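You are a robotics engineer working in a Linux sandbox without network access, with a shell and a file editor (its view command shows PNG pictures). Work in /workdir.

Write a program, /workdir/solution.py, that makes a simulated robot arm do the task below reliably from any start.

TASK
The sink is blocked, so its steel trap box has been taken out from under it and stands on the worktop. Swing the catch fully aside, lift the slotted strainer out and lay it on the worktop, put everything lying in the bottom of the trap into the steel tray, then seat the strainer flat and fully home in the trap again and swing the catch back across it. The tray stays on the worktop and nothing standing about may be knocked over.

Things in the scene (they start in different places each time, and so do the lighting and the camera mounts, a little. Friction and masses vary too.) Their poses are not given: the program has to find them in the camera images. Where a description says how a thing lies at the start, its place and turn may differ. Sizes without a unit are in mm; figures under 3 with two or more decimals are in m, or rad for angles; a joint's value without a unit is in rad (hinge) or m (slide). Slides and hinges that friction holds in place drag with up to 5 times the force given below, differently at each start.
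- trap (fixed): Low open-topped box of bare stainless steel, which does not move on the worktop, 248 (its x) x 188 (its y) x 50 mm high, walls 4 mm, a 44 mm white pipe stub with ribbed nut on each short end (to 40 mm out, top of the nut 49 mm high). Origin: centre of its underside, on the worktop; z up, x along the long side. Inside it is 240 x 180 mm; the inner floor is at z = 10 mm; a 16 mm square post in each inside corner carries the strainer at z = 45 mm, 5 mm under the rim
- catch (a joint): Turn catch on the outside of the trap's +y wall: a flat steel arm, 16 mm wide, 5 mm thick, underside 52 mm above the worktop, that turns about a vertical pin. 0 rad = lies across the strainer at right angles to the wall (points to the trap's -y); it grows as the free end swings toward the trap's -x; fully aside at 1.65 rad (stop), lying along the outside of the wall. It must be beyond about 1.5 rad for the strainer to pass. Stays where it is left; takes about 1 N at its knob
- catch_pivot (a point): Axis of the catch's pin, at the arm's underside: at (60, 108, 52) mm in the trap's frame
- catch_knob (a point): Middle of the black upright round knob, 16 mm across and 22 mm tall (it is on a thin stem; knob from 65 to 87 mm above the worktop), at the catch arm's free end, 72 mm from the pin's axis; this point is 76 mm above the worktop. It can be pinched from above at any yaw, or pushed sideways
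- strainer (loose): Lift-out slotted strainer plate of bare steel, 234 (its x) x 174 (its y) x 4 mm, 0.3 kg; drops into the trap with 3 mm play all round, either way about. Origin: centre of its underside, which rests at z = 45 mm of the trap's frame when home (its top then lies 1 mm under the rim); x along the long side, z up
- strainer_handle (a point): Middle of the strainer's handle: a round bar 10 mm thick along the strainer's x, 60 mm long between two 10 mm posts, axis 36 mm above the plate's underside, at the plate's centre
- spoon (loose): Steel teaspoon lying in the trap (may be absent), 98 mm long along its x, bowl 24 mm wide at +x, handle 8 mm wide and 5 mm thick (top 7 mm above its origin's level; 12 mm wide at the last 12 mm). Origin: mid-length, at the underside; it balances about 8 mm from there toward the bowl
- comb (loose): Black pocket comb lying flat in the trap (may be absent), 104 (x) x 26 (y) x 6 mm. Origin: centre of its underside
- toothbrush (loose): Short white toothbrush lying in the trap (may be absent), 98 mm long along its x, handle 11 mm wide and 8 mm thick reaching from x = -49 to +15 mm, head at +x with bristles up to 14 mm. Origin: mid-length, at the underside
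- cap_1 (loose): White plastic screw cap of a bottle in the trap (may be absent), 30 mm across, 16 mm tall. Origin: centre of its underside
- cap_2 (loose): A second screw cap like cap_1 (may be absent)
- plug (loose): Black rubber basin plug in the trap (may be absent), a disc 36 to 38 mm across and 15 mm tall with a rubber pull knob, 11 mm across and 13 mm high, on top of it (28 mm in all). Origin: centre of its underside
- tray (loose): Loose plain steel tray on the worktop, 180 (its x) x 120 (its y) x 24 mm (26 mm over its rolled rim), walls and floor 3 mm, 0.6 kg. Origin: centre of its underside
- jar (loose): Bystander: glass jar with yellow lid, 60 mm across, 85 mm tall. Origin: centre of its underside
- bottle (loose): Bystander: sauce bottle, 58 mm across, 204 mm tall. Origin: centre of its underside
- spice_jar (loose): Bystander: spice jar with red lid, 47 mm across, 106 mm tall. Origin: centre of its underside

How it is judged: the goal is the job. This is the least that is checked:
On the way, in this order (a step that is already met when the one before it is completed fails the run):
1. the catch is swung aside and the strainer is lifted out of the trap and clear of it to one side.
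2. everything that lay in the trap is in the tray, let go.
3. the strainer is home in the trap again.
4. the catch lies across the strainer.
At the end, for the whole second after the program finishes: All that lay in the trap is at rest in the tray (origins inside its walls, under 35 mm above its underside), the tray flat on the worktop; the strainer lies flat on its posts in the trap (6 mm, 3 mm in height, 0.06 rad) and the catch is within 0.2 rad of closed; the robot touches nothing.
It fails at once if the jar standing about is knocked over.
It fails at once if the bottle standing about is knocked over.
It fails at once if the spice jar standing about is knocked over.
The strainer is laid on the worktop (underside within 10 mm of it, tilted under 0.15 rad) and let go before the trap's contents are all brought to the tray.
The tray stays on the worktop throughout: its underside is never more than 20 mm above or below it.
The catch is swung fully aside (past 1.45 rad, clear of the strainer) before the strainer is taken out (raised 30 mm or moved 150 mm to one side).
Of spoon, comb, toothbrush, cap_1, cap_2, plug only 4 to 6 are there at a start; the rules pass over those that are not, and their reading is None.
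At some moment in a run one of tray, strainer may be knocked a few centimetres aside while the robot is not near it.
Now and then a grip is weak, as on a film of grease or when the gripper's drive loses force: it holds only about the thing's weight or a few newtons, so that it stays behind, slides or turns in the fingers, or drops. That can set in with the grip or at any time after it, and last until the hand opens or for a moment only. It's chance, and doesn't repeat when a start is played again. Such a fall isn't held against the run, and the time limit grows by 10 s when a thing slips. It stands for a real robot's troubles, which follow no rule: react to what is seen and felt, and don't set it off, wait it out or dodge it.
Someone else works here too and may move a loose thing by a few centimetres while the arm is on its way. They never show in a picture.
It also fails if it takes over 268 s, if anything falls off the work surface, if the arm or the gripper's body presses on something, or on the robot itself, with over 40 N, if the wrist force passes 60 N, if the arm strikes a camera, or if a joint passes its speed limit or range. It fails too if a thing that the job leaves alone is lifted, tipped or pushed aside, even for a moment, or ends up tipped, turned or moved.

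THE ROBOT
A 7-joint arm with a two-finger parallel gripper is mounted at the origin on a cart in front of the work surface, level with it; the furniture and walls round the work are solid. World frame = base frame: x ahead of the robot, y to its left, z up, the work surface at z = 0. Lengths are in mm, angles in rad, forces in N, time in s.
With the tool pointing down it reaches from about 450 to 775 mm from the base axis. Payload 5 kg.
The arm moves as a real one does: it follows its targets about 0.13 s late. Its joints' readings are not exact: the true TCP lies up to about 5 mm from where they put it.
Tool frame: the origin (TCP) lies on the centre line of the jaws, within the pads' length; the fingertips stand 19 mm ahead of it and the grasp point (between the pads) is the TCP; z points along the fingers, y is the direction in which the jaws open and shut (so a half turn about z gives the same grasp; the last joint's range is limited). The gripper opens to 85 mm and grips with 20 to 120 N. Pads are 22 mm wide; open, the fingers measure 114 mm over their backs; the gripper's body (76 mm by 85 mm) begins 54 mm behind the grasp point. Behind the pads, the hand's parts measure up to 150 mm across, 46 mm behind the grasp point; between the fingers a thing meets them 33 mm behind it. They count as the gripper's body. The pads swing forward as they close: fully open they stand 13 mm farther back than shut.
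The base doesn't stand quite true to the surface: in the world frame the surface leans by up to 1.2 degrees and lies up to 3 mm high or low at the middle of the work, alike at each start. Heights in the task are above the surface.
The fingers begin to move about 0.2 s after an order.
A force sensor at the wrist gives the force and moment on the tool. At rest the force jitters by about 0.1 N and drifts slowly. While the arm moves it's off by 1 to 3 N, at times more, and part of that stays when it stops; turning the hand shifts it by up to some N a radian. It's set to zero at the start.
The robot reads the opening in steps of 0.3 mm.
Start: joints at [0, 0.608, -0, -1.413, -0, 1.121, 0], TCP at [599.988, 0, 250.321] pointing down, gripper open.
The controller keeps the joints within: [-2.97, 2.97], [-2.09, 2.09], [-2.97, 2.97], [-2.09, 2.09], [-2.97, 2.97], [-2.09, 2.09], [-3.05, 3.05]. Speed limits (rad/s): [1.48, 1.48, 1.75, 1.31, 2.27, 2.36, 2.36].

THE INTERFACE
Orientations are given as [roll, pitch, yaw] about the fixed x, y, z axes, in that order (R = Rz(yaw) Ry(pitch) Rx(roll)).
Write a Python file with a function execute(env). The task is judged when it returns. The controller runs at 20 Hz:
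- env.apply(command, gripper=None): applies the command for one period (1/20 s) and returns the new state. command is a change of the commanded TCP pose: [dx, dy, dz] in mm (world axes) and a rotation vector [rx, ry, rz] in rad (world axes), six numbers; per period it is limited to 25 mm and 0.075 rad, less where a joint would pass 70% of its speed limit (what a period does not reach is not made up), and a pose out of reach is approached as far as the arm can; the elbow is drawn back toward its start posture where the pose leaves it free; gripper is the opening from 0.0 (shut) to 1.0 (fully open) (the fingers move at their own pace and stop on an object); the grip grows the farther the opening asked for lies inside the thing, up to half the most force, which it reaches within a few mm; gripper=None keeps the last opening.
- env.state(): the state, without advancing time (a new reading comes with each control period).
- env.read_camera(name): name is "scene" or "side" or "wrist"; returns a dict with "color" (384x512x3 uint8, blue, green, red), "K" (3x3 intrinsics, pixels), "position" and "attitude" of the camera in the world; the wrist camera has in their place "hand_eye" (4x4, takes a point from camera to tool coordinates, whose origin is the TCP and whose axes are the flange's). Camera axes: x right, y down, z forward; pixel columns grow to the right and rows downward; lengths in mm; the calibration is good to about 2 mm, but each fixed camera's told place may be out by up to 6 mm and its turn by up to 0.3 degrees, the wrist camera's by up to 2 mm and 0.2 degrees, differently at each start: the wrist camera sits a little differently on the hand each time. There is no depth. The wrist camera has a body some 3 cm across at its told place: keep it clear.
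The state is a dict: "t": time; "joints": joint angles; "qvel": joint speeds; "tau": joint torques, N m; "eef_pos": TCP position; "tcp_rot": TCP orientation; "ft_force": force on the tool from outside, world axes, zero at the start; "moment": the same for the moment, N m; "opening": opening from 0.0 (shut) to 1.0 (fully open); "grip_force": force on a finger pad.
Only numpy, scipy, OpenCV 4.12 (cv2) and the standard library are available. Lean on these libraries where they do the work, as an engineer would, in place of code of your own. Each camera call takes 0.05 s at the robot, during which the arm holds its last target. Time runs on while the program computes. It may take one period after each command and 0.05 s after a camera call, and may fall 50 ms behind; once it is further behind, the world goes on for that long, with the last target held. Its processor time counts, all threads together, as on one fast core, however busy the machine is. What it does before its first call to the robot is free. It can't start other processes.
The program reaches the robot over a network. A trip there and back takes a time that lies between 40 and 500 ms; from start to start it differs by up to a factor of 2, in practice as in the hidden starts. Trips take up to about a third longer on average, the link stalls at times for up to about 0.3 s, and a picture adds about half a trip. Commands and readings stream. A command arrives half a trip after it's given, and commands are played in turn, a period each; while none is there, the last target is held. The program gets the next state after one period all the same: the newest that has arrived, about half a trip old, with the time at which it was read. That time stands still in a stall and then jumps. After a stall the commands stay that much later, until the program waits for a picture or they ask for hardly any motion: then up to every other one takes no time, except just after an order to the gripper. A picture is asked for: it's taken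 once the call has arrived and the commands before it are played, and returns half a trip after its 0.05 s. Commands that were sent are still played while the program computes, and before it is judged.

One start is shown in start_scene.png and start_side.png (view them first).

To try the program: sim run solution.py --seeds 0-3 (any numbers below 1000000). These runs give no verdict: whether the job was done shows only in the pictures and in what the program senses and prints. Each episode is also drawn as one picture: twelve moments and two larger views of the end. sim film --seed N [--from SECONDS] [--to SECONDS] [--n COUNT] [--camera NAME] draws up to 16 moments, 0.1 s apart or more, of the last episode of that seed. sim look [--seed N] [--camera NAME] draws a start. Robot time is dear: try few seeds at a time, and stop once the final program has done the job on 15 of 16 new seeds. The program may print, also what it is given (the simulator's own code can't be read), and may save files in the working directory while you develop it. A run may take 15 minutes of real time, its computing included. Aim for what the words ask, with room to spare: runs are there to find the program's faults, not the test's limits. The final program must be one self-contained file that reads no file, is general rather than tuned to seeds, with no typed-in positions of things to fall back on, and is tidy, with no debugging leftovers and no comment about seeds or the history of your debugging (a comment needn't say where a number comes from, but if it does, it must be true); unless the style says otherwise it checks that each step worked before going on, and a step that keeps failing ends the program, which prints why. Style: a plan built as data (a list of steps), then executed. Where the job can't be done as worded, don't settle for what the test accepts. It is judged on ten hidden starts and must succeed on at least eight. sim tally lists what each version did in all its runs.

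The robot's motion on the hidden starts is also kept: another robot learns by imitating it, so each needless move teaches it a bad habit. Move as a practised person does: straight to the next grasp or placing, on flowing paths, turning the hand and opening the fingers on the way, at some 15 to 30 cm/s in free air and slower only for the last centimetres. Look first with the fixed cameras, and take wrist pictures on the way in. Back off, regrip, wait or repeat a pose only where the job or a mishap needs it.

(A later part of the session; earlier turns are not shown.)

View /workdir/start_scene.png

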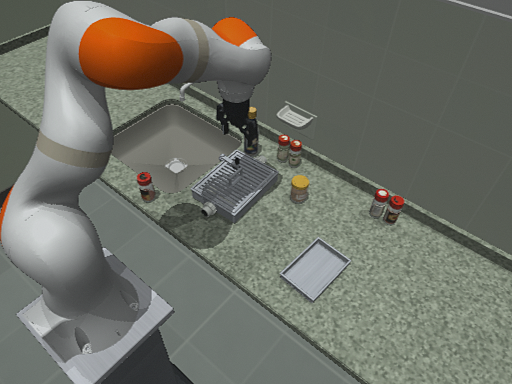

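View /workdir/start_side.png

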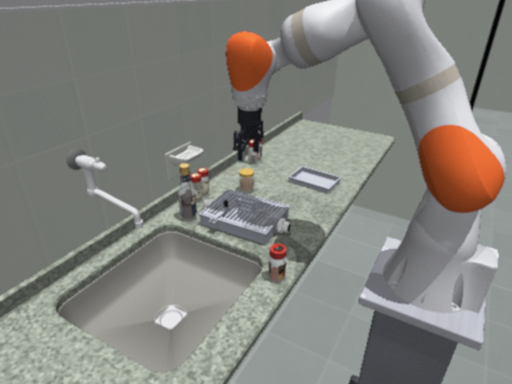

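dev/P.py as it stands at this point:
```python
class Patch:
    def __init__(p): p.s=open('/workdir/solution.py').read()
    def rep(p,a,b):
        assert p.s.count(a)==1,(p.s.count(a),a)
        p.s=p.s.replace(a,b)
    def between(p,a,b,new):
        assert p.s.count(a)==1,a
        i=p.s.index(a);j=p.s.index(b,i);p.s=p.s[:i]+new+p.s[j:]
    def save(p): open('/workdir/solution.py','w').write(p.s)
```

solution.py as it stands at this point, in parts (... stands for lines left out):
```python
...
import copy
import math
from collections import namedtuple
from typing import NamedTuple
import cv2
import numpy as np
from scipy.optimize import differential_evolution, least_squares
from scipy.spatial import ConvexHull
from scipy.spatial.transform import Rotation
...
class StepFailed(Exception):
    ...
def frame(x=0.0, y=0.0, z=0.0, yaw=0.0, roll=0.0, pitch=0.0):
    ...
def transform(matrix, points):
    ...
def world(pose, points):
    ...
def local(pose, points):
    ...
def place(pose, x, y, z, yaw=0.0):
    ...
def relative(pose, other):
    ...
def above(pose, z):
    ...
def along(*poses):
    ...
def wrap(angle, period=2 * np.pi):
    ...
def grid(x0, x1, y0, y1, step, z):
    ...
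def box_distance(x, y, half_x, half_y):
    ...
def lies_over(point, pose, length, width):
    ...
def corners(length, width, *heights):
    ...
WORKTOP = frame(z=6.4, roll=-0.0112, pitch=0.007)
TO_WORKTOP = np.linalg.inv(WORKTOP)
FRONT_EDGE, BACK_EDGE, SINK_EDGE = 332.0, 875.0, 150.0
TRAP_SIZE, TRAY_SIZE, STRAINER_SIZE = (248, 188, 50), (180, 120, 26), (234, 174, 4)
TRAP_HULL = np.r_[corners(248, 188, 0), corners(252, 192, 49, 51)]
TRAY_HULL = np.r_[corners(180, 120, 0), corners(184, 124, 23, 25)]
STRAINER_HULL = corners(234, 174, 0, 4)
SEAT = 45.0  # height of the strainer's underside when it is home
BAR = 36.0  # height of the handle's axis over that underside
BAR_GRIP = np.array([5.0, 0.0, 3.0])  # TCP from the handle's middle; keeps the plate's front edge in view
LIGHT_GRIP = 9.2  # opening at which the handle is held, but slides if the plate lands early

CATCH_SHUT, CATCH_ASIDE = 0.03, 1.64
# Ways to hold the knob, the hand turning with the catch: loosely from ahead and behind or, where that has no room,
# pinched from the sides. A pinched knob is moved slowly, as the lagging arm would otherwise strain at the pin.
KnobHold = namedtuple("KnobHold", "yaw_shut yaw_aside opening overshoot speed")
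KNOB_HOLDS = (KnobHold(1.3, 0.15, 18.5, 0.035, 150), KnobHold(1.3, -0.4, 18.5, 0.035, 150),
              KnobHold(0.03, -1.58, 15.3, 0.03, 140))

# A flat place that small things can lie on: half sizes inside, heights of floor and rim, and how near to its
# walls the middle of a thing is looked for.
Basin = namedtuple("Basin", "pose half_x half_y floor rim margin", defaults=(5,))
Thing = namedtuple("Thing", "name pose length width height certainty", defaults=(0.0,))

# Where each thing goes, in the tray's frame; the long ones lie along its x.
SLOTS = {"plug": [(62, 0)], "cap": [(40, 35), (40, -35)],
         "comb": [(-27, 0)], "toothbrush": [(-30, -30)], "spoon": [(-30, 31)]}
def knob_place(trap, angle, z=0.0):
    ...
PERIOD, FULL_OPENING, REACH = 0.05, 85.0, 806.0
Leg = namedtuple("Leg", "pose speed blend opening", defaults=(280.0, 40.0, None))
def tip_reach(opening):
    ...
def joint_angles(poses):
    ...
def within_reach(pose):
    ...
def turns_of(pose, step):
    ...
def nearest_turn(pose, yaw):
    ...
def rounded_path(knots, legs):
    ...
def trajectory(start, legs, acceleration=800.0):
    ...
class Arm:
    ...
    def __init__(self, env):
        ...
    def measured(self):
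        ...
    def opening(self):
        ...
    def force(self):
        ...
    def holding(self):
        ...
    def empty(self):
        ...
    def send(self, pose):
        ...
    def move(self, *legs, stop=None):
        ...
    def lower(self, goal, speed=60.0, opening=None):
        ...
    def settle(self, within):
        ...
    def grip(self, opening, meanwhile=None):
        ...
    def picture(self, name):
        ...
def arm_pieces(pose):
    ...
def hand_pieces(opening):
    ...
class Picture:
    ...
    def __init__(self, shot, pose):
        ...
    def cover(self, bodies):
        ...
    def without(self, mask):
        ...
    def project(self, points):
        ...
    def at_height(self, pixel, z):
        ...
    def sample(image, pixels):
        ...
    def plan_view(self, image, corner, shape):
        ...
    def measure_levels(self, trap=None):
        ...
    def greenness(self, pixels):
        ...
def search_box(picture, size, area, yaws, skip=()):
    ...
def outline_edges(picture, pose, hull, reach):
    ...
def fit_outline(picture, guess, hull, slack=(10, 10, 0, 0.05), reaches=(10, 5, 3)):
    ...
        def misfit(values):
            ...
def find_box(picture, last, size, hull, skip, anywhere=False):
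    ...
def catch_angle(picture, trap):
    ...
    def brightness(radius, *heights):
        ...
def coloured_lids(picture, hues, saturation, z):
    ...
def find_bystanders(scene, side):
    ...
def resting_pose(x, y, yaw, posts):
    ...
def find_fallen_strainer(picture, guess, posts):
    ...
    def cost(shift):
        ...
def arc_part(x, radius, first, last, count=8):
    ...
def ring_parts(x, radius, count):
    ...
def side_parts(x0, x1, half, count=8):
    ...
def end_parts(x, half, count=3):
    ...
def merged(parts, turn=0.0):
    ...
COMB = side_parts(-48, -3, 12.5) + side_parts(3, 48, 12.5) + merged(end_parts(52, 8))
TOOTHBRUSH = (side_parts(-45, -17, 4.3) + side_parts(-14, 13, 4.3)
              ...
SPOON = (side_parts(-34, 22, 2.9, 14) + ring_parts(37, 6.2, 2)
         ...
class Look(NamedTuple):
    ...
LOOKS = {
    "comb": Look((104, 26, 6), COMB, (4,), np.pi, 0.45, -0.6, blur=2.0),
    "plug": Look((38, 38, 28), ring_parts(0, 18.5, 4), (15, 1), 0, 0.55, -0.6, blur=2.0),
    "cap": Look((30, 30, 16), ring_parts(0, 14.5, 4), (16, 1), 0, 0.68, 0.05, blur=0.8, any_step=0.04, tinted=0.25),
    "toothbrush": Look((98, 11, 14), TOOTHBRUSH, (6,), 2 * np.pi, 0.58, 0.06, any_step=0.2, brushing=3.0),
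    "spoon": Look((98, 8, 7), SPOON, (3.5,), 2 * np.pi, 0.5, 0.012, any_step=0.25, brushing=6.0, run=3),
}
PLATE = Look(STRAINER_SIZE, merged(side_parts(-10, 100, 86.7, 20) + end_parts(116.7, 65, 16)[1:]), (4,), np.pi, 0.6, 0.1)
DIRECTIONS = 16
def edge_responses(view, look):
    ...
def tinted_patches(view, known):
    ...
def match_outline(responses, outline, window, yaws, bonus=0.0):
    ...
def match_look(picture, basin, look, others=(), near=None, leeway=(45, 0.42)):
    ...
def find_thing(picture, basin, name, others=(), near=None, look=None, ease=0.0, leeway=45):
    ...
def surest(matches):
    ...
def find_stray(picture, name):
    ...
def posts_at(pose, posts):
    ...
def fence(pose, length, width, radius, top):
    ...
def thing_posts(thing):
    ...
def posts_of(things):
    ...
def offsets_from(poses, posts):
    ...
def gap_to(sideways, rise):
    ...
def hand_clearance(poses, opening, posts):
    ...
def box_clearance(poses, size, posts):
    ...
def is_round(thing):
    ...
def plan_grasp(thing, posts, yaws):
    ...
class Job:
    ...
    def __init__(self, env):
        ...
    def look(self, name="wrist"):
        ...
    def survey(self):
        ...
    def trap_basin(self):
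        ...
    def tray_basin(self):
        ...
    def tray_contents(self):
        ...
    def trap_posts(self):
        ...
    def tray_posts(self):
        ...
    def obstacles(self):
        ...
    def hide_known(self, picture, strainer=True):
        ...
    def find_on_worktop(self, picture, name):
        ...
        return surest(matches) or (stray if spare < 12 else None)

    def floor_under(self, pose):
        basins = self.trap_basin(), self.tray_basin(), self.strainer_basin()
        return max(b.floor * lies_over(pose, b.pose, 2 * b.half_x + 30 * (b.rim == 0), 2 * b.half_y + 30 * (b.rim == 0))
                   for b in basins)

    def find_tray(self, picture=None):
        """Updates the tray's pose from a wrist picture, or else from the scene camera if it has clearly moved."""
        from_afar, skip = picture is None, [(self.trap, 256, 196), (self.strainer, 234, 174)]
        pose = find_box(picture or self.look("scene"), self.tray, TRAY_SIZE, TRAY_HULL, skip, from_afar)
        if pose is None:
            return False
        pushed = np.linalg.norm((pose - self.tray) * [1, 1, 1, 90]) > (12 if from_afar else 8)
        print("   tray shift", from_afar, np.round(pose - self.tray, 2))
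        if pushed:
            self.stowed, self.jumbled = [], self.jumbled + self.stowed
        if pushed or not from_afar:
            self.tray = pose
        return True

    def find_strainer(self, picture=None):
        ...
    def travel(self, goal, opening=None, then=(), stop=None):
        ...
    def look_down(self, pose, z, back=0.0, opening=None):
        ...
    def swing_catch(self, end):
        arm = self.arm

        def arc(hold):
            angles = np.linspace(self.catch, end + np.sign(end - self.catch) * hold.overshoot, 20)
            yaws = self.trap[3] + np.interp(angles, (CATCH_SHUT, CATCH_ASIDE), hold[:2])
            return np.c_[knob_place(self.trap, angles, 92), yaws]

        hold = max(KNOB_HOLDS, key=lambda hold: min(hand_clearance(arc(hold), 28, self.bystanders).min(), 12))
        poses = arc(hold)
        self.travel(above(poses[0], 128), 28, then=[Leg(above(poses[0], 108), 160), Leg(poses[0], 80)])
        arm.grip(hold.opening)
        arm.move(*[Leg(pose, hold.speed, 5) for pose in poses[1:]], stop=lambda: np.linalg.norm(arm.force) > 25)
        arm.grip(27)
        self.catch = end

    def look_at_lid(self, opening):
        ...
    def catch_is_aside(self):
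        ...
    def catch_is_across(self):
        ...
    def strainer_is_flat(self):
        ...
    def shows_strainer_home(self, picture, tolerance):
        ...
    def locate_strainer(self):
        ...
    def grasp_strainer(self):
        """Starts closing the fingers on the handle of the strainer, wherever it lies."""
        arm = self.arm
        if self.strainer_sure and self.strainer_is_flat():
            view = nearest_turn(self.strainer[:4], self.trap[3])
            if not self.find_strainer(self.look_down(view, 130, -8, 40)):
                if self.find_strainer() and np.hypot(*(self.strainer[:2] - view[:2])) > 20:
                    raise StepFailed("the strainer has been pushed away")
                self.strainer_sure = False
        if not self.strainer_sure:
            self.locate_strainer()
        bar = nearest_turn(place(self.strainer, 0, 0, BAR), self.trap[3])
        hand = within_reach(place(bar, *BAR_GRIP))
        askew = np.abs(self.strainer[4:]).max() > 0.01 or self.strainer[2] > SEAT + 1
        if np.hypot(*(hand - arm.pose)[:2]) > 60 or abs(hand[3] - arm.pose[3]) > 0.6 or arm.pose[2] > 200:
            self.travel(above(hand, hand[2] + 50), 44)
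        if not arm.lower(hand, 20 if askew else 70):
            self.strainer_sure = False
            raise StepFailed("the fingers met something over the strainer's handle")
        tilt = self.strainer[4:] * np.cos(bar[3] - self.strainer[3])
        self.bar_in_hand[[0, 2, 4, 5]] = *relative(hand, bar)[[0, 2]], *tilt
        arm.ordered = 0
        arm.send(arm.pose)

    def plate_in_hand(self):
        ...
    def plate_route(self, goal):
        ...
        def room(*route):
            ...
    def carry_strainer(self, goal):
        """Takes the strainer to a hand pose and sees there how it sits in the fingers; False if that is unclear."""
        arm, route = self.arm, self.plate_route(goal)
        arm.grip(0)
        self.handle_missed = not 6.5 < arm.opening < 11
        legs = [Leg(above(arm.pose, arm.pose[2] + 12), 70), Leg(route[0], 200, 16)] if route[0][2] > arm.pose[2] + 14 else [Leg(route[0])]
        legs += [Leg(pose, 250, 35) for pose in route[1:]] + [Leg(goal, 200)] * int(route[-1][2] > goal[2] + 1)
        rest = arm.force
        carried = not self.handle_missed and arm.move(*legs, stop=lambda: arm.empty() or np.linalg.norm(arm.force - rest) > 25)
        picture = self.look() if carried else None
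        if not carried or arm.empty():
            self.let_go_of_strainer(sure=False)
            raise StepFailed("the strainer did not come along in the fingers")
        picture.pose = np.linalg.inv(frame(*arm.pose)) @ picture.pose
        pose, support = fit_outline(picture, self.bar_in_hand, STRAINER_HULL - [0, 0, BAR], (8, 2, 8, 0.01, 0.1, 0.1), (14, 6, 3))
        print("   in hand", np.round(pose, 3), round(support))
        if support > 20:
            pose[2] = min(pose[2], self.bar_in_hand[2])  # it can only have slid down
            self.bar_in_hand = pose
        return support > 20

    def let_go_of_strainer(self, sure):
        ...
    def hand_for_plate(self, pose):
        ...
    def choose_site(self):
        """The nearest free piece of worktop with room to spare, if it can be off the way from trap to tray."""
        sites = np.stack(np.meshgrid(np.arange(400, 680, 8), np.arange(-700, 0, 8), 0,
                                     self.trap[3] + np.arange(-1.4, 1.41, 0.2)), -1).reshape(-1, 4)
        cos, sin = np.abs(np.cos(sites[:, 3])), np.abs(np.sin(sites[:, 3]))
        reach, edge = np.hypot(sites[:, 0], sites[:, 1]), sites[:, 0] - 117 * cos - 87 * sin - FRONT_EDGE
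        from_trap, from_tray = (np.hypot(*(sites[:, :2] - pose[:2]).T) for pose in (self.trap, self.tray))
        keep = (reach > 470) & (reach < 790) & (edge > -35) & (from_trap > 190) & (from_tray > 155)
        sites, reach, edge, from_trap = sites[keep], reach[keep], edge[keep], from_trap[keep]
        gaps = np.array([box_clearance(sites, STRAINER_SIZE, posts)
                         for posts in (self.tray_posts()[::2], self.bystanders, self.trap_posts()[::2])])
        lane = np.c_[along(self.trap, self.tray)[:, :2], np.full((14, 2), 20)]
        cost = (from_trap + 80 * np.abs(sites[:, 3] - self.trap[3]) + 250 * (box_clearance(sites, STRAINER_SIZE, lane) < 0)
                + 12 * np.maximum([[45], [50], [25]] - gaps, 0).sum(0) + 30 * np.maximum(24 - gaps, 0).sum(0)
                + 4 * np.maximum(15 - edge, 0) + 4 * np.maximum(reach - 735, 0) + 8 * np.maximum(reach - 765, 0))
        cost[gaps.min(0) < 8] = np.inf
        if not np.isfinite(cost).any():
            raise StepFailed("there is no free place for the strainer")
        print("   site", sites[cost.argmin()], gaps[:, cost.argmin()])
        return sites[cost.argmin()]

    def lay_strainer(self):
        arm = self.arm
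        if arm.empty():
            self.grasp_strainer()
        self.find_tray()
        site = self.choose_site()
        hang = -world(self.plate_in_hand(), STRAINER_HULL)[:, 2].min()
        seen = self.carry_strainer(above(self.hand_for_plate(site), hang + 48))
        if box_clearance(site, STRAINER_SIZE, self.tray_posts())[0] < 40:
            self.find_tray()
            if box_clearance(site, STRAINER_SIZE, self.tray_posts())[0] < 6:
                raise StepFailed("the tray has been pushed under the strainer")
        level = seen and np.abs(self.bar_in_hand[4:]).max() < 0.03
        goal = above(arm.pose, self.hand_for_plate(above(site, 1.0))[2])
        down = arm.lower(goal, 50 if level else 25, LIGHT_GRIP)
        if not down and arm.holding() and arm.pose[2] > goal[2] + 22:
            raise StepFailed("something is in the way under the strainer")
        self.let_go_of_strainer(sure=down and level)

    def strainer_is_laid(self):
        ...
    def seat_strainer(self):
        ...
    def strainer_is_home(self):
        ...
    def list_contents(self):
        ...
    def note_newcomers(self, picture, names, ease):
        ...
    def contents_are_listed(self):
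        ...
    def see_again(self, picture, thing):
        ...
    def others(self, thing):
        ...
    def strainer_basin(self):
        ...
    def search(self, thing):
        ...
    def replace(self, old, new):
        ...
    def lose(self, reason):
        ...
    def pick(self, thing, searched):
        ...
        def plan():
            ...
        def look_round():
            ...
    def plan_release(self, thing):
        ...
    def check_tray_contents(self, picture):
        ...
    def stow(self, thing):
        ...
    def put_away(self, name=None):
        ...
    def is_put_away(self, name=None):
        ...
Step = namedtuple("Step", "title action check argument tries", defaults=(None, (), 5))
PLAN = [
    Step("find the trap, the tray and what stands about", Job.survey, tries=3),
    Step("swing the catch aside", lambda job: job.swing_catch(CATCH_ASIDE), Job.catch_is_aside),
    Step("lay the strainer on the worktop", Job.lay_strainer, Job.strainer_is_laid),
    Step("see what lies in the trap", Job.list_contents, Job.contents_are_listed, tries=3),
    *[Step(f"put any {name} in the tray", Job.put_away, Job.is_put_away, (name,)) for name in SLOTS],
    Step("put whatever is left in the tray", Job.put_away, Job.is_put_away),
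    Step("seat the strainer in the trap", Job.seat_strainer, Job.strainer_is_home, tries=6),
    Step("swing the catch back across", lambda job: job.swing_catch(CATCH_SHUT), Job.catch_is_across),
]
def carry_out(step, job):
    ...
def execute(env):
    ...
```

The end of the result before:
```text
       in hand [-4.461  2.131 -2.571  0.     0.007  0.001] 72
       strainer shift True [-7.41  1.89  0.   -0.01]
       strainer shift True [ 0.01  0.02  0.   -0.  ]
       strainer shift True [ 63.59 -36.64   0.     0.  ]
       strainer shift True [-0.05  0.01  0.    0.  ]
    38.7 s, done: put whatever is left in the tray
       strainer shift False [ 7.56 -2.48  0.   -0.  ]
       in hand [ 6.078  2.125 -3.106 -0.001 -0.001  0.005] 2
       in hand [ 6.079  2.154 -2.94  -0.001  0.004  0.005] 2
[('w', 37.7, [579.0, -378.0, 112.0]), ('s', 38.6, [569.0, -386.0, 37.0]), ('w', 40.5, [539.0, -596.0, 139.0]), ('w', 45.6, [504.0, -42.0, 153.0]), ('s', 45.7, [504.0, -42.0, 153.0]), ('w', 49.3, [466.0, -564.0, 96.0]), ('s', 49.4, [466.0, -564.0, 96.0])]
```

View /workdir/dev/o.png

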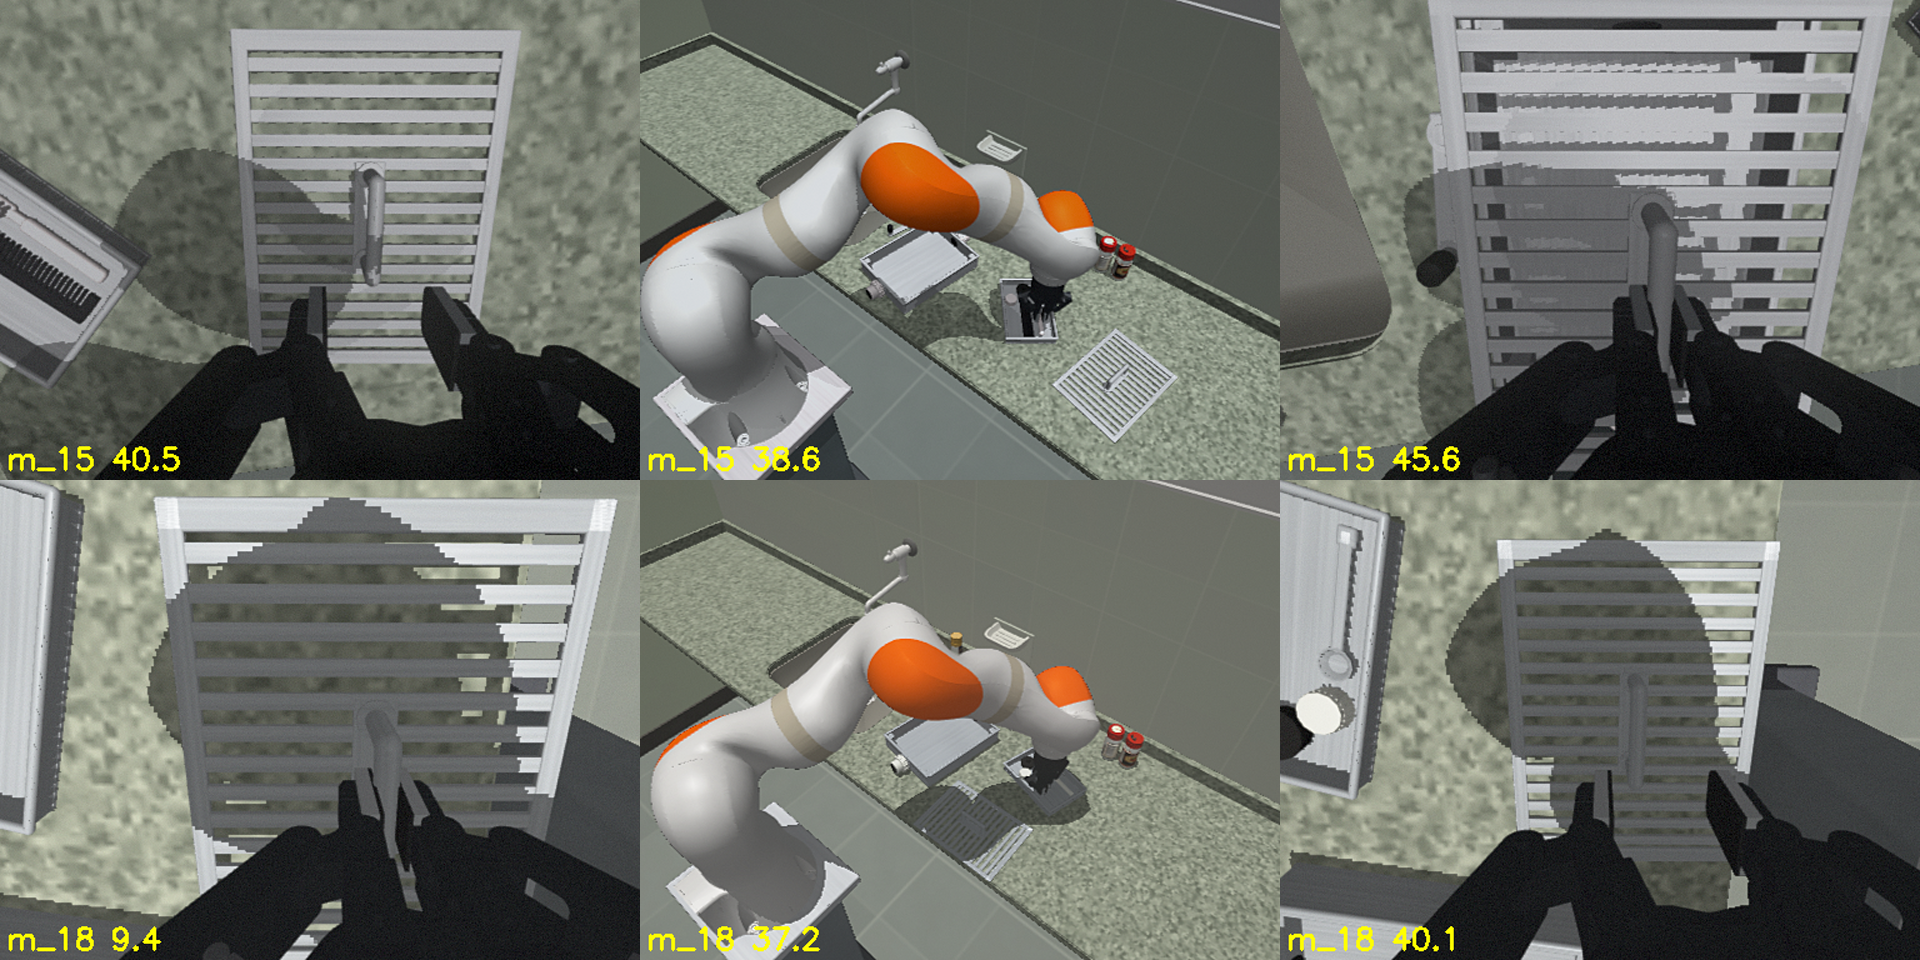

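```bash
cd /workdir/dev && python3 - <<'E'
from P import *
p=Patch();rep=p.rep;between=p.between
between("# Ways to hold the knob","# A flat place",'''# Ways to hold the knob, the hand turning with the catch: loosely from ahead and behind or, where that has no room,
# pinched from the sides.
KnobHold = namedtuple("KnobHold", "yaw_shut yaw_aside opening")
KNOB_HOLDS = KnobHold(1.3, 0.15, 18.5), KnobHold(1.3, -0.4, 18.5), KnobHold(0.03, -1.58, 15.3)

''')
rep("Leg(pose, hold.speed, 5)","Leg(pose, 145, 5)")
rep("angles = np.linspace(self.catch, end + np.sign(end - self.catch) * hold.overshoot, 20)","angles = np.linspace(self.catch, end + np.sign(end - self.catch) * 0.01 * (hold.opening - 15), 20)")
rep('''        if support > 20:
            pose[2] = min(pose[2], self.bar_in_hand[2])  # it can only have slid down
            self.bar_in_hand = pose
        return support > 20
''','''        seen = support > 1  # the two long edges are enough
        if seen:
            pose[2] = min(pose[2], self.bar_in_hand[2])  # it can only have slid down
            self.bar_in_hand = pose
        return seen
''')
rep('''        if np.hypot(*(hand - arm.pose)[:2]) > 60 or abs(hand[3] - arm.pose[3]) > 0.6 or arm.pose[2] > 200:
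            self.travel(above(hand, hand[2] + 50), 44)
        if not arm.lower(hand, 20 if askew else 70):''','''        beyond_reach = abs(relative(hand, bar)[1])
        opening = min((44 if askew else 32) + 2 * beyond_reach, FULL_OPENING)
        if np.hypot(*(hand - arm.pose)[:2]) > 60 or abs(hand[3] - arm.pose[3]) > 0.6 or arm.pose[2] > 200:
            self.travel(above(hand, hand[2] + 50), opening)
        if not arm.lower(hand, 20 if askew or beyond_reach > 5 else 70, opening):''')
rep("self.look_down(view, 130, -8, 40)","self.look_down(view, 130, -8, 32)")
rep('''                + 4 * np.maximum(15 - edge, 0) +''','''                + 4 * np.maximum(15 - edge, 0) + 4 * np.maximum(FRONT_EDGE + 105 - sites[:, 0], 0)
                +''')
rep('''    def find_tray(self, picture=None):''','''    def find_tray(self, picture=None, hidden=()):''')
rep('''        pose = find_box(picture or self.look("scene"), self.tray, TRAY_SIZE, TRAY_HULL, skip, from_afar)
''','''        picture = picture or self.look("scene")
        pose = find_box(picture.without(picture.cover(hidden)), self.tray, TRAY_SIZE, TRAY_HULL, skip, from_afar)
''')
between("        if box_clearance(site, STRAINER_SIZE, self.tray_posts())[0] < 40:","        level = seen",'''        self.find_tray(hidden=[world(arm.pose, world(self.plate_in_hand(), STRAINER_HULL))])
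        if box_clearance(site, STRAINER_SIZE, self.tray_posts())[0] < 6:
            raise StepFailed("the tray has been pushed under the strainer")
''')
rep('''            raise StepFailed("something is in the way under the strainer")''','''            self.carry_strainer(above(self.hand_for_plate(self.trap), 150))  # clears the scene camera's view
            raise StepFailed("something is in the way under the strainer")''')
p.save()
E
sed -n '830,1475p' ../solution.py
```

```text
    posts = posts[np.hypot(*(posts[:, :2] - thing.pose[:2]).T) < np.where(posts[:, 3] > 100, 200, 110)]
    posts = np.r_[posts, [[0, 0, 1, 0]]]
    for play, penalty in ((16, 0), (11, 2), (7, 5)):
        opening = thing.width + play
        grasps[:, 2] = thing.pose[2] + tip_reach(thing.width) + (1.5 if thing.height < 15 else 7.0)
        room = hand_clearance(grasps, opening, posts)
        cost = effort + penalty + 0.3 * np.maximum(9 - room, 0) + 2 * np.maximum(4 - room, 0) + 99 * (room < 0.5)
        if cost.min() < best[0]:
            best = (cost.min(), grasps[cost.argmin()].copy(), opening, room[cost.argmin()])
    print("   grasp", np.round(best[1], 2), best[2], round(best[3], 1))
    return best[1:]


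# ---------------------------------------------------------------- the job


class Job:
    """What the robot knows about the scene, and the actions and checks that the plan is made of."""

    def __init__(self, env):
        self.arm = Arm(env)
        self.levels, self.scene_error = {}, np.zeros(2)
        self.trap = self.tray = self.bystanders = self.catch = None
        self.strainer, self.strainer_sure = None, True
        self.bar_in_hand = np.r_[-BAR_GRIP, 0, 0, 0]
        self.handle_missed = False  # whether the last grip failed to get round the handle
        self.loose = []  # things still to be put in the tray
        self.stowed = []  # things in the tray, with poses in the tray's frame
        self.jumbled = []  # things in the tray that may lie anywhere in it
        self.held = None  # pose in the hand's frame of the loose thing that is being carried
        self.lost_at = None  # where the hand was when it missed or lost that thing
        self.felt = False  # whether that thing has been between the fingers, and so surely exists
        self.illusions = []  # matches that turned out to be nothing
        self.tray_missed = False  # whether the last close look failed to show the tray
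        self.surveys = 0

    # ---- what is where

    def look(self, name="wrist"):
        picture = self.arm.picture(name)
        picture.levels = self.levels.get(name)
        if name == "scene":
            picture.pose[:2, 3] -= self.scene_error
        return picture

    def survey(self):
        scene, side, wrist = self.look("scene"), self.look("side"), self.look()
        scene.measure_levels()
        rough = search_box(scene, TRAP_SIZE, (420, 760, -350, SINK_EDGE), np.arange(-0.64, 0.65, 0.08))
        self.levels = {"scene": scene.measure_levels(rough), "wrist": wrist.measure_levels(rough)}
        from_afar, _ = fit_outline(scene, rough, TRAP_HULL)
        self.trap, support = fit_outline(wrist, from_afar, TRAP_HULL, reaches=(14, 5, 3))
        if support < 15:
            raise StepFailed("the trap is not to be seen")
        error = from_afar[:2] - self.trap[:2]
        scene.pose[:2, 3] -= error
        self.scene_error += error
        rough = search_box(scene, TRAY_SIZE, (400, 760, -650, 100), np.arange(0, np.pi, 0.12), [(self.trap, 330, 220)])
        self.tray, support = fit_outline(scene, rough, TRAY_HULL)
        if support < 8:
            raise StepFailed("the tray is not to be seen")
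        self.bystanders = find_bystanders(scene, side)
        self.catch = catch_angle(wrist, self.trap)
        self.strainer = np.r_[above(self.trap, SEAT), 0, 0]

    def trap_basin(self):
        return Basin(self.trap, 120, 90, 10, 52, 16)

    def tray_basin(self):
        return Basin(self.tray, 87, 57, 3, 26)

    def tray_contents(self):
        return [thing._replace(pose=place(self.tray, *thing.pose)) for thing in self.stowed]

    def trap_posts(self):
        parts = [[a * 112, b * 82, 11.5, SEAT] for a in (-1, 1) for b in (-1, 1)]
        parts += [[-148, 0, 24, 49], [148, 0, 24, 49], [60, 108, 14, 62]]
        knob = [[*knob_place(self.trap, self.catch)[:2], 8, 87]]
        return np.r_[fence(self.trap, 244, 184, 3.5, 52), posts_at(self.trap, parts), knob]

    def tray_posts(self):
        return fence(self.tray, 177, 117, 3, 26)

    def obstacles(self):
        handle = posts_at(self.strainer, [[x, 0, 6, BAR + 5] for x in range(-35, 36, 10)])
        plate = fence(self.strainer, 226, 166, 4, 4)[::2]
        return np.r_[self.trap_posts(), self.tray_posts(), handle, plate, self.bystanders]

    def hide_known(self, picture, strainer=True):
        """Leaves only what should be bare worktop in the picture."""
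        bodies = [world(self.trap, corners(256, 196, 0, 53)), world(self.trap, corners(336, 58, 0, 52)),
                  world(self.trap, corners(106, 40, 30, 64, 0) + [27, 110, 0]),
                  knob_place(self.trap, self.catch) + corners(22, 22, 55, 89), world(self.tray, corners(190, 130, 0, 28))]
        bodies += [corners(2 * radius + 12, 2 * radius + 12, 0, top + 4) + [x, y, 0] for x, y, radius, top in self.bystanders]
        bodies += [world(self.strainer, corners(242, 182, 0, 6))] if strainer else []
        top = [[x, y, 0] for x in (FRONT_EDGE + 5, BACK_EDGE) for y in (-1000, SINK_EDGE - 5)]
        return picture.without(picture.cover(bodies) | ~picture.cover([top]))

    def find_on_worktop(self, picture, name):
        """A thing that shows against the worktop. Part of it may be hidden, or lean on a rim."""
        stray, look = find_stray(self.hide_known(picture), name), LOOKS[name]
        if stray is None:
            return None
        spare = max(look.size[0] - stray.length, 0) / 2
        ground = Basin(place(stray.pose, 0, 0, 0, np.pi / 2), 70, 120, 0, 0)
        matches = [find_thing(picture, ground, name, near=stray.pose + [0, 0, 0, turn], ease=0.08,
                              leeway=np.array([6, 8 + int(spare)]) if look.turns else 16)
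                   for turn in np.arange(0, look.turns or 1, np.pi)]
        return surest(matches) or (stray if spare < 12 else None)

    def floor_under(self, pose):
        basins = self.trap_basin(), self.tray_basin(), self.strainer_basin()
        return max(b.floor * lies_over(pose, b.pose, 2 * b.half_x + 30 * (b.rim == 0), 2 * b.half_y + 30 * (b.rim == 0))
                   for b in basins)

    def find_tray(self, picture=None, hidden=()):
        """Updates the tray's pose from a wrist picture, or else from the scene camera if it has clearly moved."""
        from_afar, skip = picture is None, [(self.trap, 256, 196), (self.strainer, 234, 174)]
        picture = picture or self.look("scene")
        pose = find_box(picture.without(picture.cover(hidden)), self.tray, TRAY_SIZE, TRAY_HULL, skip, from_afar)
        if pose is None:
            return False
        pushed = np.linalg.norm((pose - self.tray) * [1, 1, 1, 90]) > (12 if from_afar else 8)
        print("   tray shift", from_afar, np.round(pose - self.tray, 2))
        if pushed:
            self.stowed, self.jumbled = [], self.jumbled + self.stowed
        if pushed or not from_afar:
            self.tray = pose
        return True

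    def find_strainer(self, picture=None):
        """Updates the pose of the strainer lying flat, from a wrist picture or else from the scene camera."""
        from_afar, skip = picture is None, [(self.trap, 256, 196), (self.tray, 184, 124)]
        pose = find_box(picture or self.look("scene"), self.strainer[:4], STRAINER_SIZE, STRAINER_HULL, skip, from_afar)
        if pose is not None:
            print("   strainer shift", from_afar, np.round(pose - self.strainer[:4], 2))
            self.strainer = np.r_[pose, 0, 0]
        return pose is not None

    # ---- getting about

    def travel(self, goal, opening=None, then=(), stop=None):
        """Up, across and down in one motion, as low as the things in between allow."""
        arm, posts, goal = self.arm, self.obstacles(), within_reach(goal)
        if np.abs((goal - arm.pose) * [1, 1, 1, 100]).max() < 1 and not then:
            return True
        widest, margin = max(arm.opening, opening or 0), 24 if arm.holding() else 16
        for height in np.arange(max(min(arm.pose[2], goal[2]), 60), 270, 8):
            up, over = (within_reach(above(pose, max(height, pose[2]))) for pose in (arm.pose, goal))
            tall = posts[posts[:, 3] > height - 60]
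            if not len(tall) or hand_clearance(along(up, over), widest, tall).min() > margin:
                break
        legs = [Leg(up, 220, 30)] if up[2] > arm.pose[2] + 1 else []
        legs += [Leg(over, blend=30, opening=opening)]
        legs += [Leg(goal, 220, 20)] if over[2] > goal[2] + 1 else []
        return arm.move(*legs, *then, stop=stop)

    def look_down(self, pose, z, back=0.0, opening=None):
        """A wrist picture from over a pose and somewhat short of it, higher if the hand needs the room."""
        view = within_reach(above(place(pose, -back, 0, 0), z))
        while view[2] < 260 and hand_clearance(view, opening or self.arm.opening, self.bystanders)[0] < 14:
            view[2] += 10
        self.travel(view, opening)
        return self.look()

    # ---- the catch

    def swing_catch(self, end):
        arm = self.arm

        def arc(hold):
            angles = np.linspace(self.catch, end + np.sign(end - self.catch) * 0.01 * (hold.opening - 15), 20)
            yaws = self.trap[3] + np.interp(angles, (CATCH_SHUT, CATCH_ASIDE), hold[:2])
            return np.c_[knob_place(self.trap, angles, 92), yaws]

        hold = max(KNOB_HOLDS, key=lambda hold: min(hand_clearance(arc(hold), 28, self.bystanders).min(), 12))
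        poses = arc(hold)
        self.travel(above(poses[0], 128), 28, then=[Leg(above(poses[0], 108), 160), Leg(poses[0], 80)])
        arm.grip(hold.opening)
        arm.move(*[Leg(pose, 145, 5) for pose in poses[1:]], stop=lambda: np.linalg.norm(arm.force) > 25)
        arm.grip(27)
        self.catch = end

    def look_at_lid(self, opening):
        """From over the strainer's handle, where the catch and three sides of the trap are in view."""
        picture = self.look_down(self.trap, 145, opening=opening)
        self.catch = catch_angle(picture, self.trap)
        print("   catch", round(self.catch, 3))
        return picture

    def catch_is_aside(self):
        pose, support = fit_outline(self.look_at_lid(32), self.trap, TRAP_HULL, reaches=(5, 3))
        if support > 25:
            self.trap += 0.6 * (pose - self.trap)
        return self.catch > 1.55

    def catch_is_across(self):
        self.look_at_lid(27)
        return abs(self.catch) < 0.14

    # ---- the strainer

    def strainer_is_flat(self):
        return self.strainer[2] < 3 and np.abs(self.strainer[4:]).max() < 0.04

    def shows_strainer_home(self, picture, tolerance):
        """The plate's edges must show within the walls, with the dark gap round them."""
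        score, pose = match_look(picture, Basin(self.trap, 135, 105, SEAT, 0), PLATE, near=self.trap, leeway=(7, 0.05))
        overlap = (np.abs(local(self.trap, world(pose, STRAINER_HULL))[:, :2]) - [120, 90]).max()
        print("   home", round(float(score), 2), np.round(relative(self.trap, pose), 3), round(overlap, 1))
        return score > PLATE.score and overlap < tolerance

    def locate_strainer(self):
        """Looks for the strainer from high up after it has slipped or was not where it had been left."""
        picture = self.look_down(nearest_turn(self.strainer[:4], self.trap[3]), 235, 35, 60)
        if self.shows_strainer_home(picture, 4.5):
            self.strainer, self.strainer_sure = np.r_[above(self.trap, SEAT), 0, 0], True
            return
        posts = np.r_[self.trap_posts()[:-1], self.tray_posts(), fence(self.trap, 228, 168, 1, 10)[::6]]
        pose, pixels = find_fallen_strainer(self.hide_known(picture, strainer=False), self.strainer, posts)
        if lies_over(pose, self.trap, 70, 70):
            # Steel on steel leaves its height unclear, and a first grip too high is harmless.
            self.strainer = pose if self.handle_missed else np.r_[above(pose, max(pose[2], SEAT + 3)), pose[4:]]
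        elif pixels > 3000:
            flat, support = fit_outline(picture, above(pose, 0), STRAINER_HULL)
            self.strainer = np.r_[flat, 0, 0] if pose[2] < 8 and support > 25 else pose
        elif not self.find_strainer():
            raise StepFailed("the strainer is not to be seen")
        self.strainer_sure = True
        print("   strainer located", np.round(self.strainer, 2), np.round(pose, 2), pixels)

    def grasp_strainer(self):
        """Starts closing the fingers on the handle of the strainer, wherever it lies."""
        arm = self.arm
        if self.strainer_sure and self.strainer_is_flat():
            view = nearest_turn(self.strainer[:4], self.trap[3])
            if not self.find_strainer(self.look_down(view, 130, -8, 32)):
                if self.find_strainer() and np.hypot(*(self.strainer[:2] - view[:2])) > 20:
                    raise StepFailed("the strainer has been pushed away")
                self.strainer_sure = False
        if not self.strainer_sure:
            self.locate_strainer()
        bar = nearest_turn(place(self.strainer, 0, 0, BAR), self.trap[3])
        hand = within_reach(place(bar, *BAR_GRIP))
        askew = np.abs(self.strainer[4:]).max() > 0.01 or self.strainer[2] > SEAT + 1
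        beyond_reach = abs(relative(hand, bar)[1])
        opening = min((44 if askew else 32) + 2 * beyond_reach, FULL_OPENING)
        if np.hypot(*(hand - arm.pose)[:2]) > 60 or abs(hand[3] - arm.pose[3]) > 0.6 or arm.pose[2] > 200:
            self.travel(above(hand, hand[2] + 50), opening)
        if not arm.lower(hand, 20 if askew or beyond_reach > 5 else 70, opening):
            self.strainer_sure = False
            raise StepFailed("the fingers met something over the strainer's handle")
        tilt = self.strainer[4:] * np.cos(bar[3] - self.strainer[3])
        self.bar_in_hand[[0, 2, 4, 5]] = *relative(hand, bar)[[0, 2]], *tilt
        arm.ordered = 0
        arm.send(arm.pose)

    def plate_in_hand(self):
        """Pose of the held plate's middle in the hand's frame."""
        return np.r_[world(self.bar_in_hand, [0, 0, -BAR]), self.bar_in_hand[3:]]

    def plate_route(self, goal):
        """Hand poses that take the plate to the goal: straight, round the things standing about, or over them."""
        hang = -world(self.plate_in_hand(), STRAINER_HULL)[:, 2].min()

        def room(*route):
            return box_clearance(along(*route) - [0, 0, hang + 15, 0], np.add(STRAINER_SIZE, [10, 0, 0]), self.bystanders).min()

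        for underside, margin in ((76, 22), (76, 14), (122, 14)):
            up, over = (within_reach(above(pose, max(underside + hang, pose[2]))) for pose in (self.arm.pose, goal))
            vias = [up + share * (over - up) - [back, 0, 0, 0]
                    for back in range(20, 181, 20) for share in (0.5, 0.3, 0.7, 0.15, 0.85, 0.03, 0.97)]
            routes = [[up, over]] + [[up, via, over] for via in vias if np.hypot(*via[:2]) > 445]
            routes.sort(key=lambda route: np.linalg.norm(np.diff(route, axis=0)[:, :2], axis=1).sum())
            wanted = min(margin, room(up, up) - 2, room(over, over) - 2)
< truncated lines 276-357 >
..._laid(self):
        if not self.strainer_sure:
            self.locate_strainer()
        return self.strainer_is_flat()

    def seat_strainer(self):
        arm = self.arm
        if arm.empty():
            self.grasp_strainer()
        hover = above(self.hand_for_plate(self.trap), 150)
        if (np.abs(self.bar_in_hand[4:]).max() > 0.08 or not self.carry_strainer(hover)
                or np.abs(self.bar_in_hand[4:]).max() > 0.08):
            self.lay_strainer()
            raise StepFailed("the strainer sat crooked in the fingers and was laid down for a new grip")
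        goal = self.hand_for_plate(above(self.trap, SEAT + 1.0))
        if not arm.lower(goal, 35, LIGHT_GRIP) and arm.holding():
            raise StepFailed("the strainer caught on the trap's rim")
        self.let_go_of_strainer(sure=True)

    def strainer_is_home(self):
        self.strainer_sure = self.shows_strainer_home(self.look_at_lid(28), 1.2)
        return self.strainer_sure

    # ---- the small things

    def list_contents(self):
        """Looks into the open trap; from the other side, and less strictly, if it has looked before."""
        side = (-1) ** self.surveys
        picture = self.look_down(place(self.trap, -10 * side, 0, 0, side * np.pi / 2), 165, 35, 46)
        for names in (("comb", "plug", "cap"), ("cap", "toothbrush", "spoon")):
            self.note_newcomers(picture, names, 0.05 * self.surveys)
        self.surveys += 1

    def note_newcomers(self, picture, names, ease):
        """Adds things of these names that are not known yet; of two that claim one place the surer goes first."""
        basin, known = self.trap_basin(), self.loose + self.stowed + self.jumbled
        wanted = [name for name in names if sum(t.name == name for t in known) < len(SLOTS[name])]
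        best = [find_thing(picture, basin, name, self.loose + self.illusions, ease=1) for name in wanted]
        count = len(self.loose)
        for thing in sorted(best, key=lambda thing: -thing.certainty):
            new = posts_of(self.loose[count:])
            if len(new) and box_clearance(thing.pose, (thing.length - 10, 1), new)[0] < 0:
                thing = find_thing(picture, basin, thing.name, self.loose + self.illusions, ease=1)
            self.loose += [thing] if thing.certainty > -ease else []

    def contents_are_listed(self):
        return len(self.loose) >= 4

    def see_again(self, picture, thing):
        """The thing as it lies in a new picture, or None."""
        if thing.pose[2] < 3.5:
            return self.find_on_worktop(picture, thing.name)
        basin = self.trap_basin() if thing.pose[2] > 7 else self.strainer_basin()
        return find_thing(picture, basin, thing.name, self.others(thing), thing.pose, ease=0.05)

    def others(self, thing):
        return [other for other in self.loose if other is not thing]

    def strainer_basin(self):
        return Basin(place(self.strainer, 0, 0, 0, np.pi / 2), 87, 117, 4, 0)

    def search(self, thing):
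        """Finds a thing that was missed or has dropped. Returns it, or None if it lies in the tray or never was."""
        hand, name, others = self.lost_at, thing.name, self.others(thing) + self.illusions
        if not self.felt:
            picture = self.look_down(np.r_[self.trap[:3], self.arm.pose[3]], 165, 35, 46)
            return find_thing(picture, self.trap_basin(), name, others)
        self.find_tray()
        self.find_strainer()
        scene = self.look("scene")
        stray = find_stray(self.hide_known(scene.without(scene.cover(arm_pieces(self.arm.pose)))), name)
        spots = [hand, self.trap, self.tray] + ([stray.pose] if stray else [])
        for turn in (0, np.pi / 2):
            while spots:
                spots.sort(key=lambda spot: np.hypot(*(spot - self.arm.pose)[:2]))
                picture = self.look_down(np.r_[spots[0][:3], hand[3] - turn * np.sign(hand[3])], 180, 25, 46)
                spots = [spot for spot in spots[1:] if np.hypot(*(spot - spots[0])[:2]) > 30]
                if self.find_tray(picture):
                    self.check_tray_contents(picture)
                in_tray = find_thing(picture, self.tray_basin(), name, self.tray_contents())
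                found = surest([find_thing(picture, self.trap_basin(), name, others), self.find_on_worktop(picture, name),
                                lies_over(hand, self.strainer, 330, 270)
                                and find_thing(picture, self.strainer_basin(), name, ease=-0.1)])
                if found and not (in_tray and in_tray.certainty > found.certainty + 0.15):
                    return found
                if in_tray:
                    self.stowed.append(in_tray._replace(pose=relative(self.tray, in_tray.pose)))
                    return None
            spots = [hand, self.tray]
        if not lies_over(hand, self.tray, 160, 100):
            raise StepFailed(f"the {name} is nowhere to be seen")
        self.jumbled.append(thing)
        return None

    def replace(self, old, new):
        self.loose = ([new] if new else []) + self.others(old)
        return new

    def lose(self, reason):
        self.held, self.lost_at = None, np.r_[self.arm.measured()[:3, 3], self.arm.pose[3]]
        raise StepFailed(reason)

    def pick(self, thing, searched):
        """Grasps a thing, looking out for things missed so far and for the tray while the fingers close."""
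        arm = self.arm

        def plan():
            others = posts_of(self.others(thing) + self.tray_contents())
            release_yaw = self.tray[3] + (thing.name == "cap") * np.pi / 2 if is_round(thing) else arm.pose[3]
            return plan_grasp(thing, np.r_[self.obstacles(), others], (arm.pose[3], release_yaw))

        def look_round():
            self.find_tray()
            self.note_newcomers(picture, SLOTS if thing.pose[2] > 7 else (), -0.05)

        hand, opening, _ = plan()
        picture = self.look_down(hand, 88, 26 if thing.length > 60 else 12, opening)
        seen = self.see_again(picture, thing)
        if seen is None and not searched:
            self.lose(f"the {thing.name} is not where it was seen")
        thing = self.replace(thing, seen or thing)
        hand, opening, room = plan()
        if room < 0.5:
            raise StepFailed(f"the fingers have no room beside the {thing.name}")
        thing.pose[2], hand[2] = self.floor_under(hand), hand[2] + self.floor_under(hand) - thing.pose[2]
        if abs(hand[3] - arm.pose[3]) > 0.5 or np.hypot(*(hand - arm.pose)[:2]) > 40:
            self.travel(above(hand, 88), opening)
        if not arm.lower(hand, 60 if room > 3 else 20, opening=opening):
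            self.lose(f"the fingers met something beside the {thing.name}")
        arm.grip(0, look_round)
        print("   gripped", round(arm.opening, 1), np.round(arm.force, 1))
        if arm.empty():
            arm.grip(opening)
            if searched and not self.felt:
                self.illusions.append(thing)
                self.replace(thing, None)
                raise StepFailed(f"what looked like the {thing.name} is only a mark on the floor")
            self.lose(f"the fingers closed on nothing instead of the {thing.name}")
        self.felt = True
        held = relative(hand, thing.pose)
        self.held = np.array([held[0], 0, held[2], 0 if is_round(thing) else held[3]])

    def plan_release(self, thing):
        """A hand pose that sets the thing down in its slot, or as near to it as there is room, and its pose there."""
        arm, held, contents = self.arm, self.held, posts_of(self.tray_contents())
        slots = SLOTS[thing.name]
        slot = slots[min(sum(other.name == thing.name for other in self.stowed + self.jumbled), len(slots) - 1)]
        width = thing.length if thing.length < 60 else max(thing.width, 24)
        half_x, half_y = 83 - thing.length / 2, 53 - width / 2 if thing.length < 60 else 36.5 - thing.width / 2
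        spots = np.r_[[[*slot, 3]], grid(-half_x, half_x, -half_y, half_y, 3, 3).reshape(-1, 3)]
        cost = np.hypot(*(spots[:, :2] - slot).T)
        spots = np.c_[world(self.tray, spots), np.full(len(spots), self.tray[3])]
        out_of_reach = np.maximum(np.abs(np.hypot(spots[:, 0], spots[:, 1]) - 615) - 180, 0)
        cost += 60 * out_of_reach + 1.5 * np.maximum(FRONT_EDGE - spots[:, 0], 0)
        if len(contents):
            x, y, _ = offsets_from(spots, contents)
            gaps = box_distance(x, y, (thing.length - width) / 2, 0) - width / 2 - contents[:, 2]
            cost += (np.clip(5 - gaps, 0, 10) * (contents[:, 3] - 3)).max(1)
            spots[:, 2] = np.where(gaps < 3.5, contents[:, 3], 3).max(1)
        spot = spots[cost.argmin()]
        # A small drop is left, so that nothing is pressed on the floor if the thing has slid in the fingers or fallen.
        spot[2] = max(spot[2] + 2.5, 9.0 if thing.height < 15 else 11.5, *[other.height + 4 for other in self.jumbled])
        for _ in range(12):
            turns = turns_of(spot, np.pi / 12 if is_round(thing) else np.pi)
            hands = np.array([place(turn, *-held[:3]) for turn in turns])
            room = hand_clearance(hands, arm.opening + 8, np.r_[self.obstacles(), contents])
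            if room.max() > 2:
                break
            spot[2] += 2
        best = np.argmin(np.abs(hands[:, 3] - arm.pose[3]) + 0.5 * np.maximum(6 - room, 0) + 9 * (room < 2))
        print("   release", np.round(relative(self.tray, spot), 1), round(room[best], 1))
        return within_reach(hands[best]), above(turns[best] + [0, 0, 0, held[3]], 3)

    def check_tray_contents(self, picture):
        """Notes where the things in the tray have come to lie, as far as the picture shows them."""
        basin, contents, jumbled = self.tray_basin(), self.tray_contents(), []
        for index, thing in enumerate(contents):
            others = contents[:index] + contents[index + 1:]
            contents[index] = find_thing(picture, basin, thing.name, others, thing.pose, leeway=20) or thing
        for thing in sorted(self.jumbled, key=lambda thing: list(LOOKS).index(thing.name)):
            look = LOOKS[thing.name]
            found = find_thing(picture, basin, thing.name, contents, look=look._replace(unseen=look.score - 0.2), ease=0.05)
            (contents if found else jumbled).append(found or thing)
        self.stowed = [thing._replace(pose=relative(self.tray, thing.pose)) for thing in contents]
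        self.jumbled = jumbled

    def stow(self, thing):
        arm = self.arm
        hand, _ = self.plan_release(thing)
        ahead = 90 - local(self.tray, hand[:3])[0] * np.cos(hand[3] - self.tray[3])
        back = 184 - ahead if ahead > 146 else min(108 - ahead, 10)  # keeps an end of the tray in the picture
        view = above(place(hand, -back, 0, 0), 105)
        if self.jumbled or self.tray_missed:
            view = place((*self.tray[:2], 175, hand[3]), -45, 0, 0)
        if not self.travel(view, stop=arm.empty):
            if np.hypot(*(arm.measured()[:2, 3] - thing.pose[:2])) < 25:
                self.held = None
                raise StepFailed(f"the {thing.name} stayed behind")
            self.lose(f"the {thing.name} slipped from the fingers")
        picture = self.look()
        if not self.find_tray(picture):
            if not self.find_tray():
                self.travel(np.r_[self.trap[:2], 150, arm.pose[3]], stop=arm.empty)
                self.find_tray()
            if not self.stowed or not lies_over(arm.pose, self.tray, 220, 160):
                self.tray_missed = True
                raise StepFailed("the tray is not where it was")
        self.tray_missed = False
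        load = world(place(arm.pose, *self.held), corners(thing.length, thing.width, 0, thing.height))
        self.check_tray_contents(picture.without(picture.cover([load])))
        hand, pose = self.plan_release(thing)
        if np.hypot(*(hand - arm.pose)[:2]) > 45 or abs(hand[3] - arm.pose[3]) > 0.5:
            self.travel(above(hand, 90), stop=arm.empty)
        down = arm.holding() and arm.lower(hand, 70)
        kept = arm.holding()
        arm.grip(arm.opening + 9, self.find_strainer)
        if not (down and kept):
            self.lose(f"the {thing.name} did not go down cleanly in the tray")
        self.stowed.append(thing._replace(pose=relative(self.tray, pose)))
        self.replace(thing, None)

    def put_away(self, name=None):
        """Brings every loose thing of this name, or of any name, to the tray; the one in hand comes first."""
        while not self.is_put_away(name):
            thing = next(thing for thing in self.loose if name in (None, thing.name))
            searched = self.lost_at is not None
            if searched:
                thing = self.replace(thing, self.search(thing))
                self.lost_at = None
            if thing:
                if self.held is None:
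                    self.pick(thing, searched)
                    thing = self.loose[0]
                self.stow(thing)
            self.held, self.felt = None, False

    def is_put_away(self, name=None):
        return not any(name in (None, thing.name) for thing in self.loose)


# ---------------------------------------------------------------- the plan

Step = namedtuple("Step", "title action check argument tries", defaults=(None, (), 5))

PLAN = [
    Step("find the trap, the tray and what stands about", Job.survey, tries=3),
    Step("swing the catch aside", lambda job: job.swing_catch(CATCH_ASIDE), Job.catch_is_aside),
    Step("lay the strainer on the worktop", Job.lay_strainer, Job.strainer_is_laid),
    Step("see what lies in the trap", Job.list_contents, Job.contents_are_listed, tries=3),
    *[Step(f"put any {name} in the tray", Job.put_away, Job.is_put_away, (name,)) for name in SLOTS],
    Step("put whatever is left in the tray", Job.put_away, Job.is_put_away),
    Step("seat the strainer in the trap", Job.seat_strainer, Job.strainer_is_home, tries=6),
    Step("swing the catch back across", lambda job: job.swing_catch(CATCH_SHUT), Job.catch_is_across),
]


def carry_out(step, job):
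    """Tries a step until its check holds; returns None, or why the last try failed."""
    for _ in range(step.tries):
        try:
            step.action(job, *step.argument)
            if step.check is None or step.check(job, *step.argument):
                return None
            reason = "the check afterwards did not hold"
        except StepFailed as failure:
            reason = str(failure)
        print(f"{job.arm.state['t']:.1f} s, {step.title}: {reason}")
    return reason


def execute(env):
    np.set_printoptions(precision=3, suppress=True, linewidth=200)
    job = Job(env)
    for step in PLAN:
        reason = carry_out(step, job)
        if reason:
            print(f"Giving up: could not {step.title}: {reason}")
            return
        print(f"{job.arm.state['t']:.1f} s, done: {step.title}")
```

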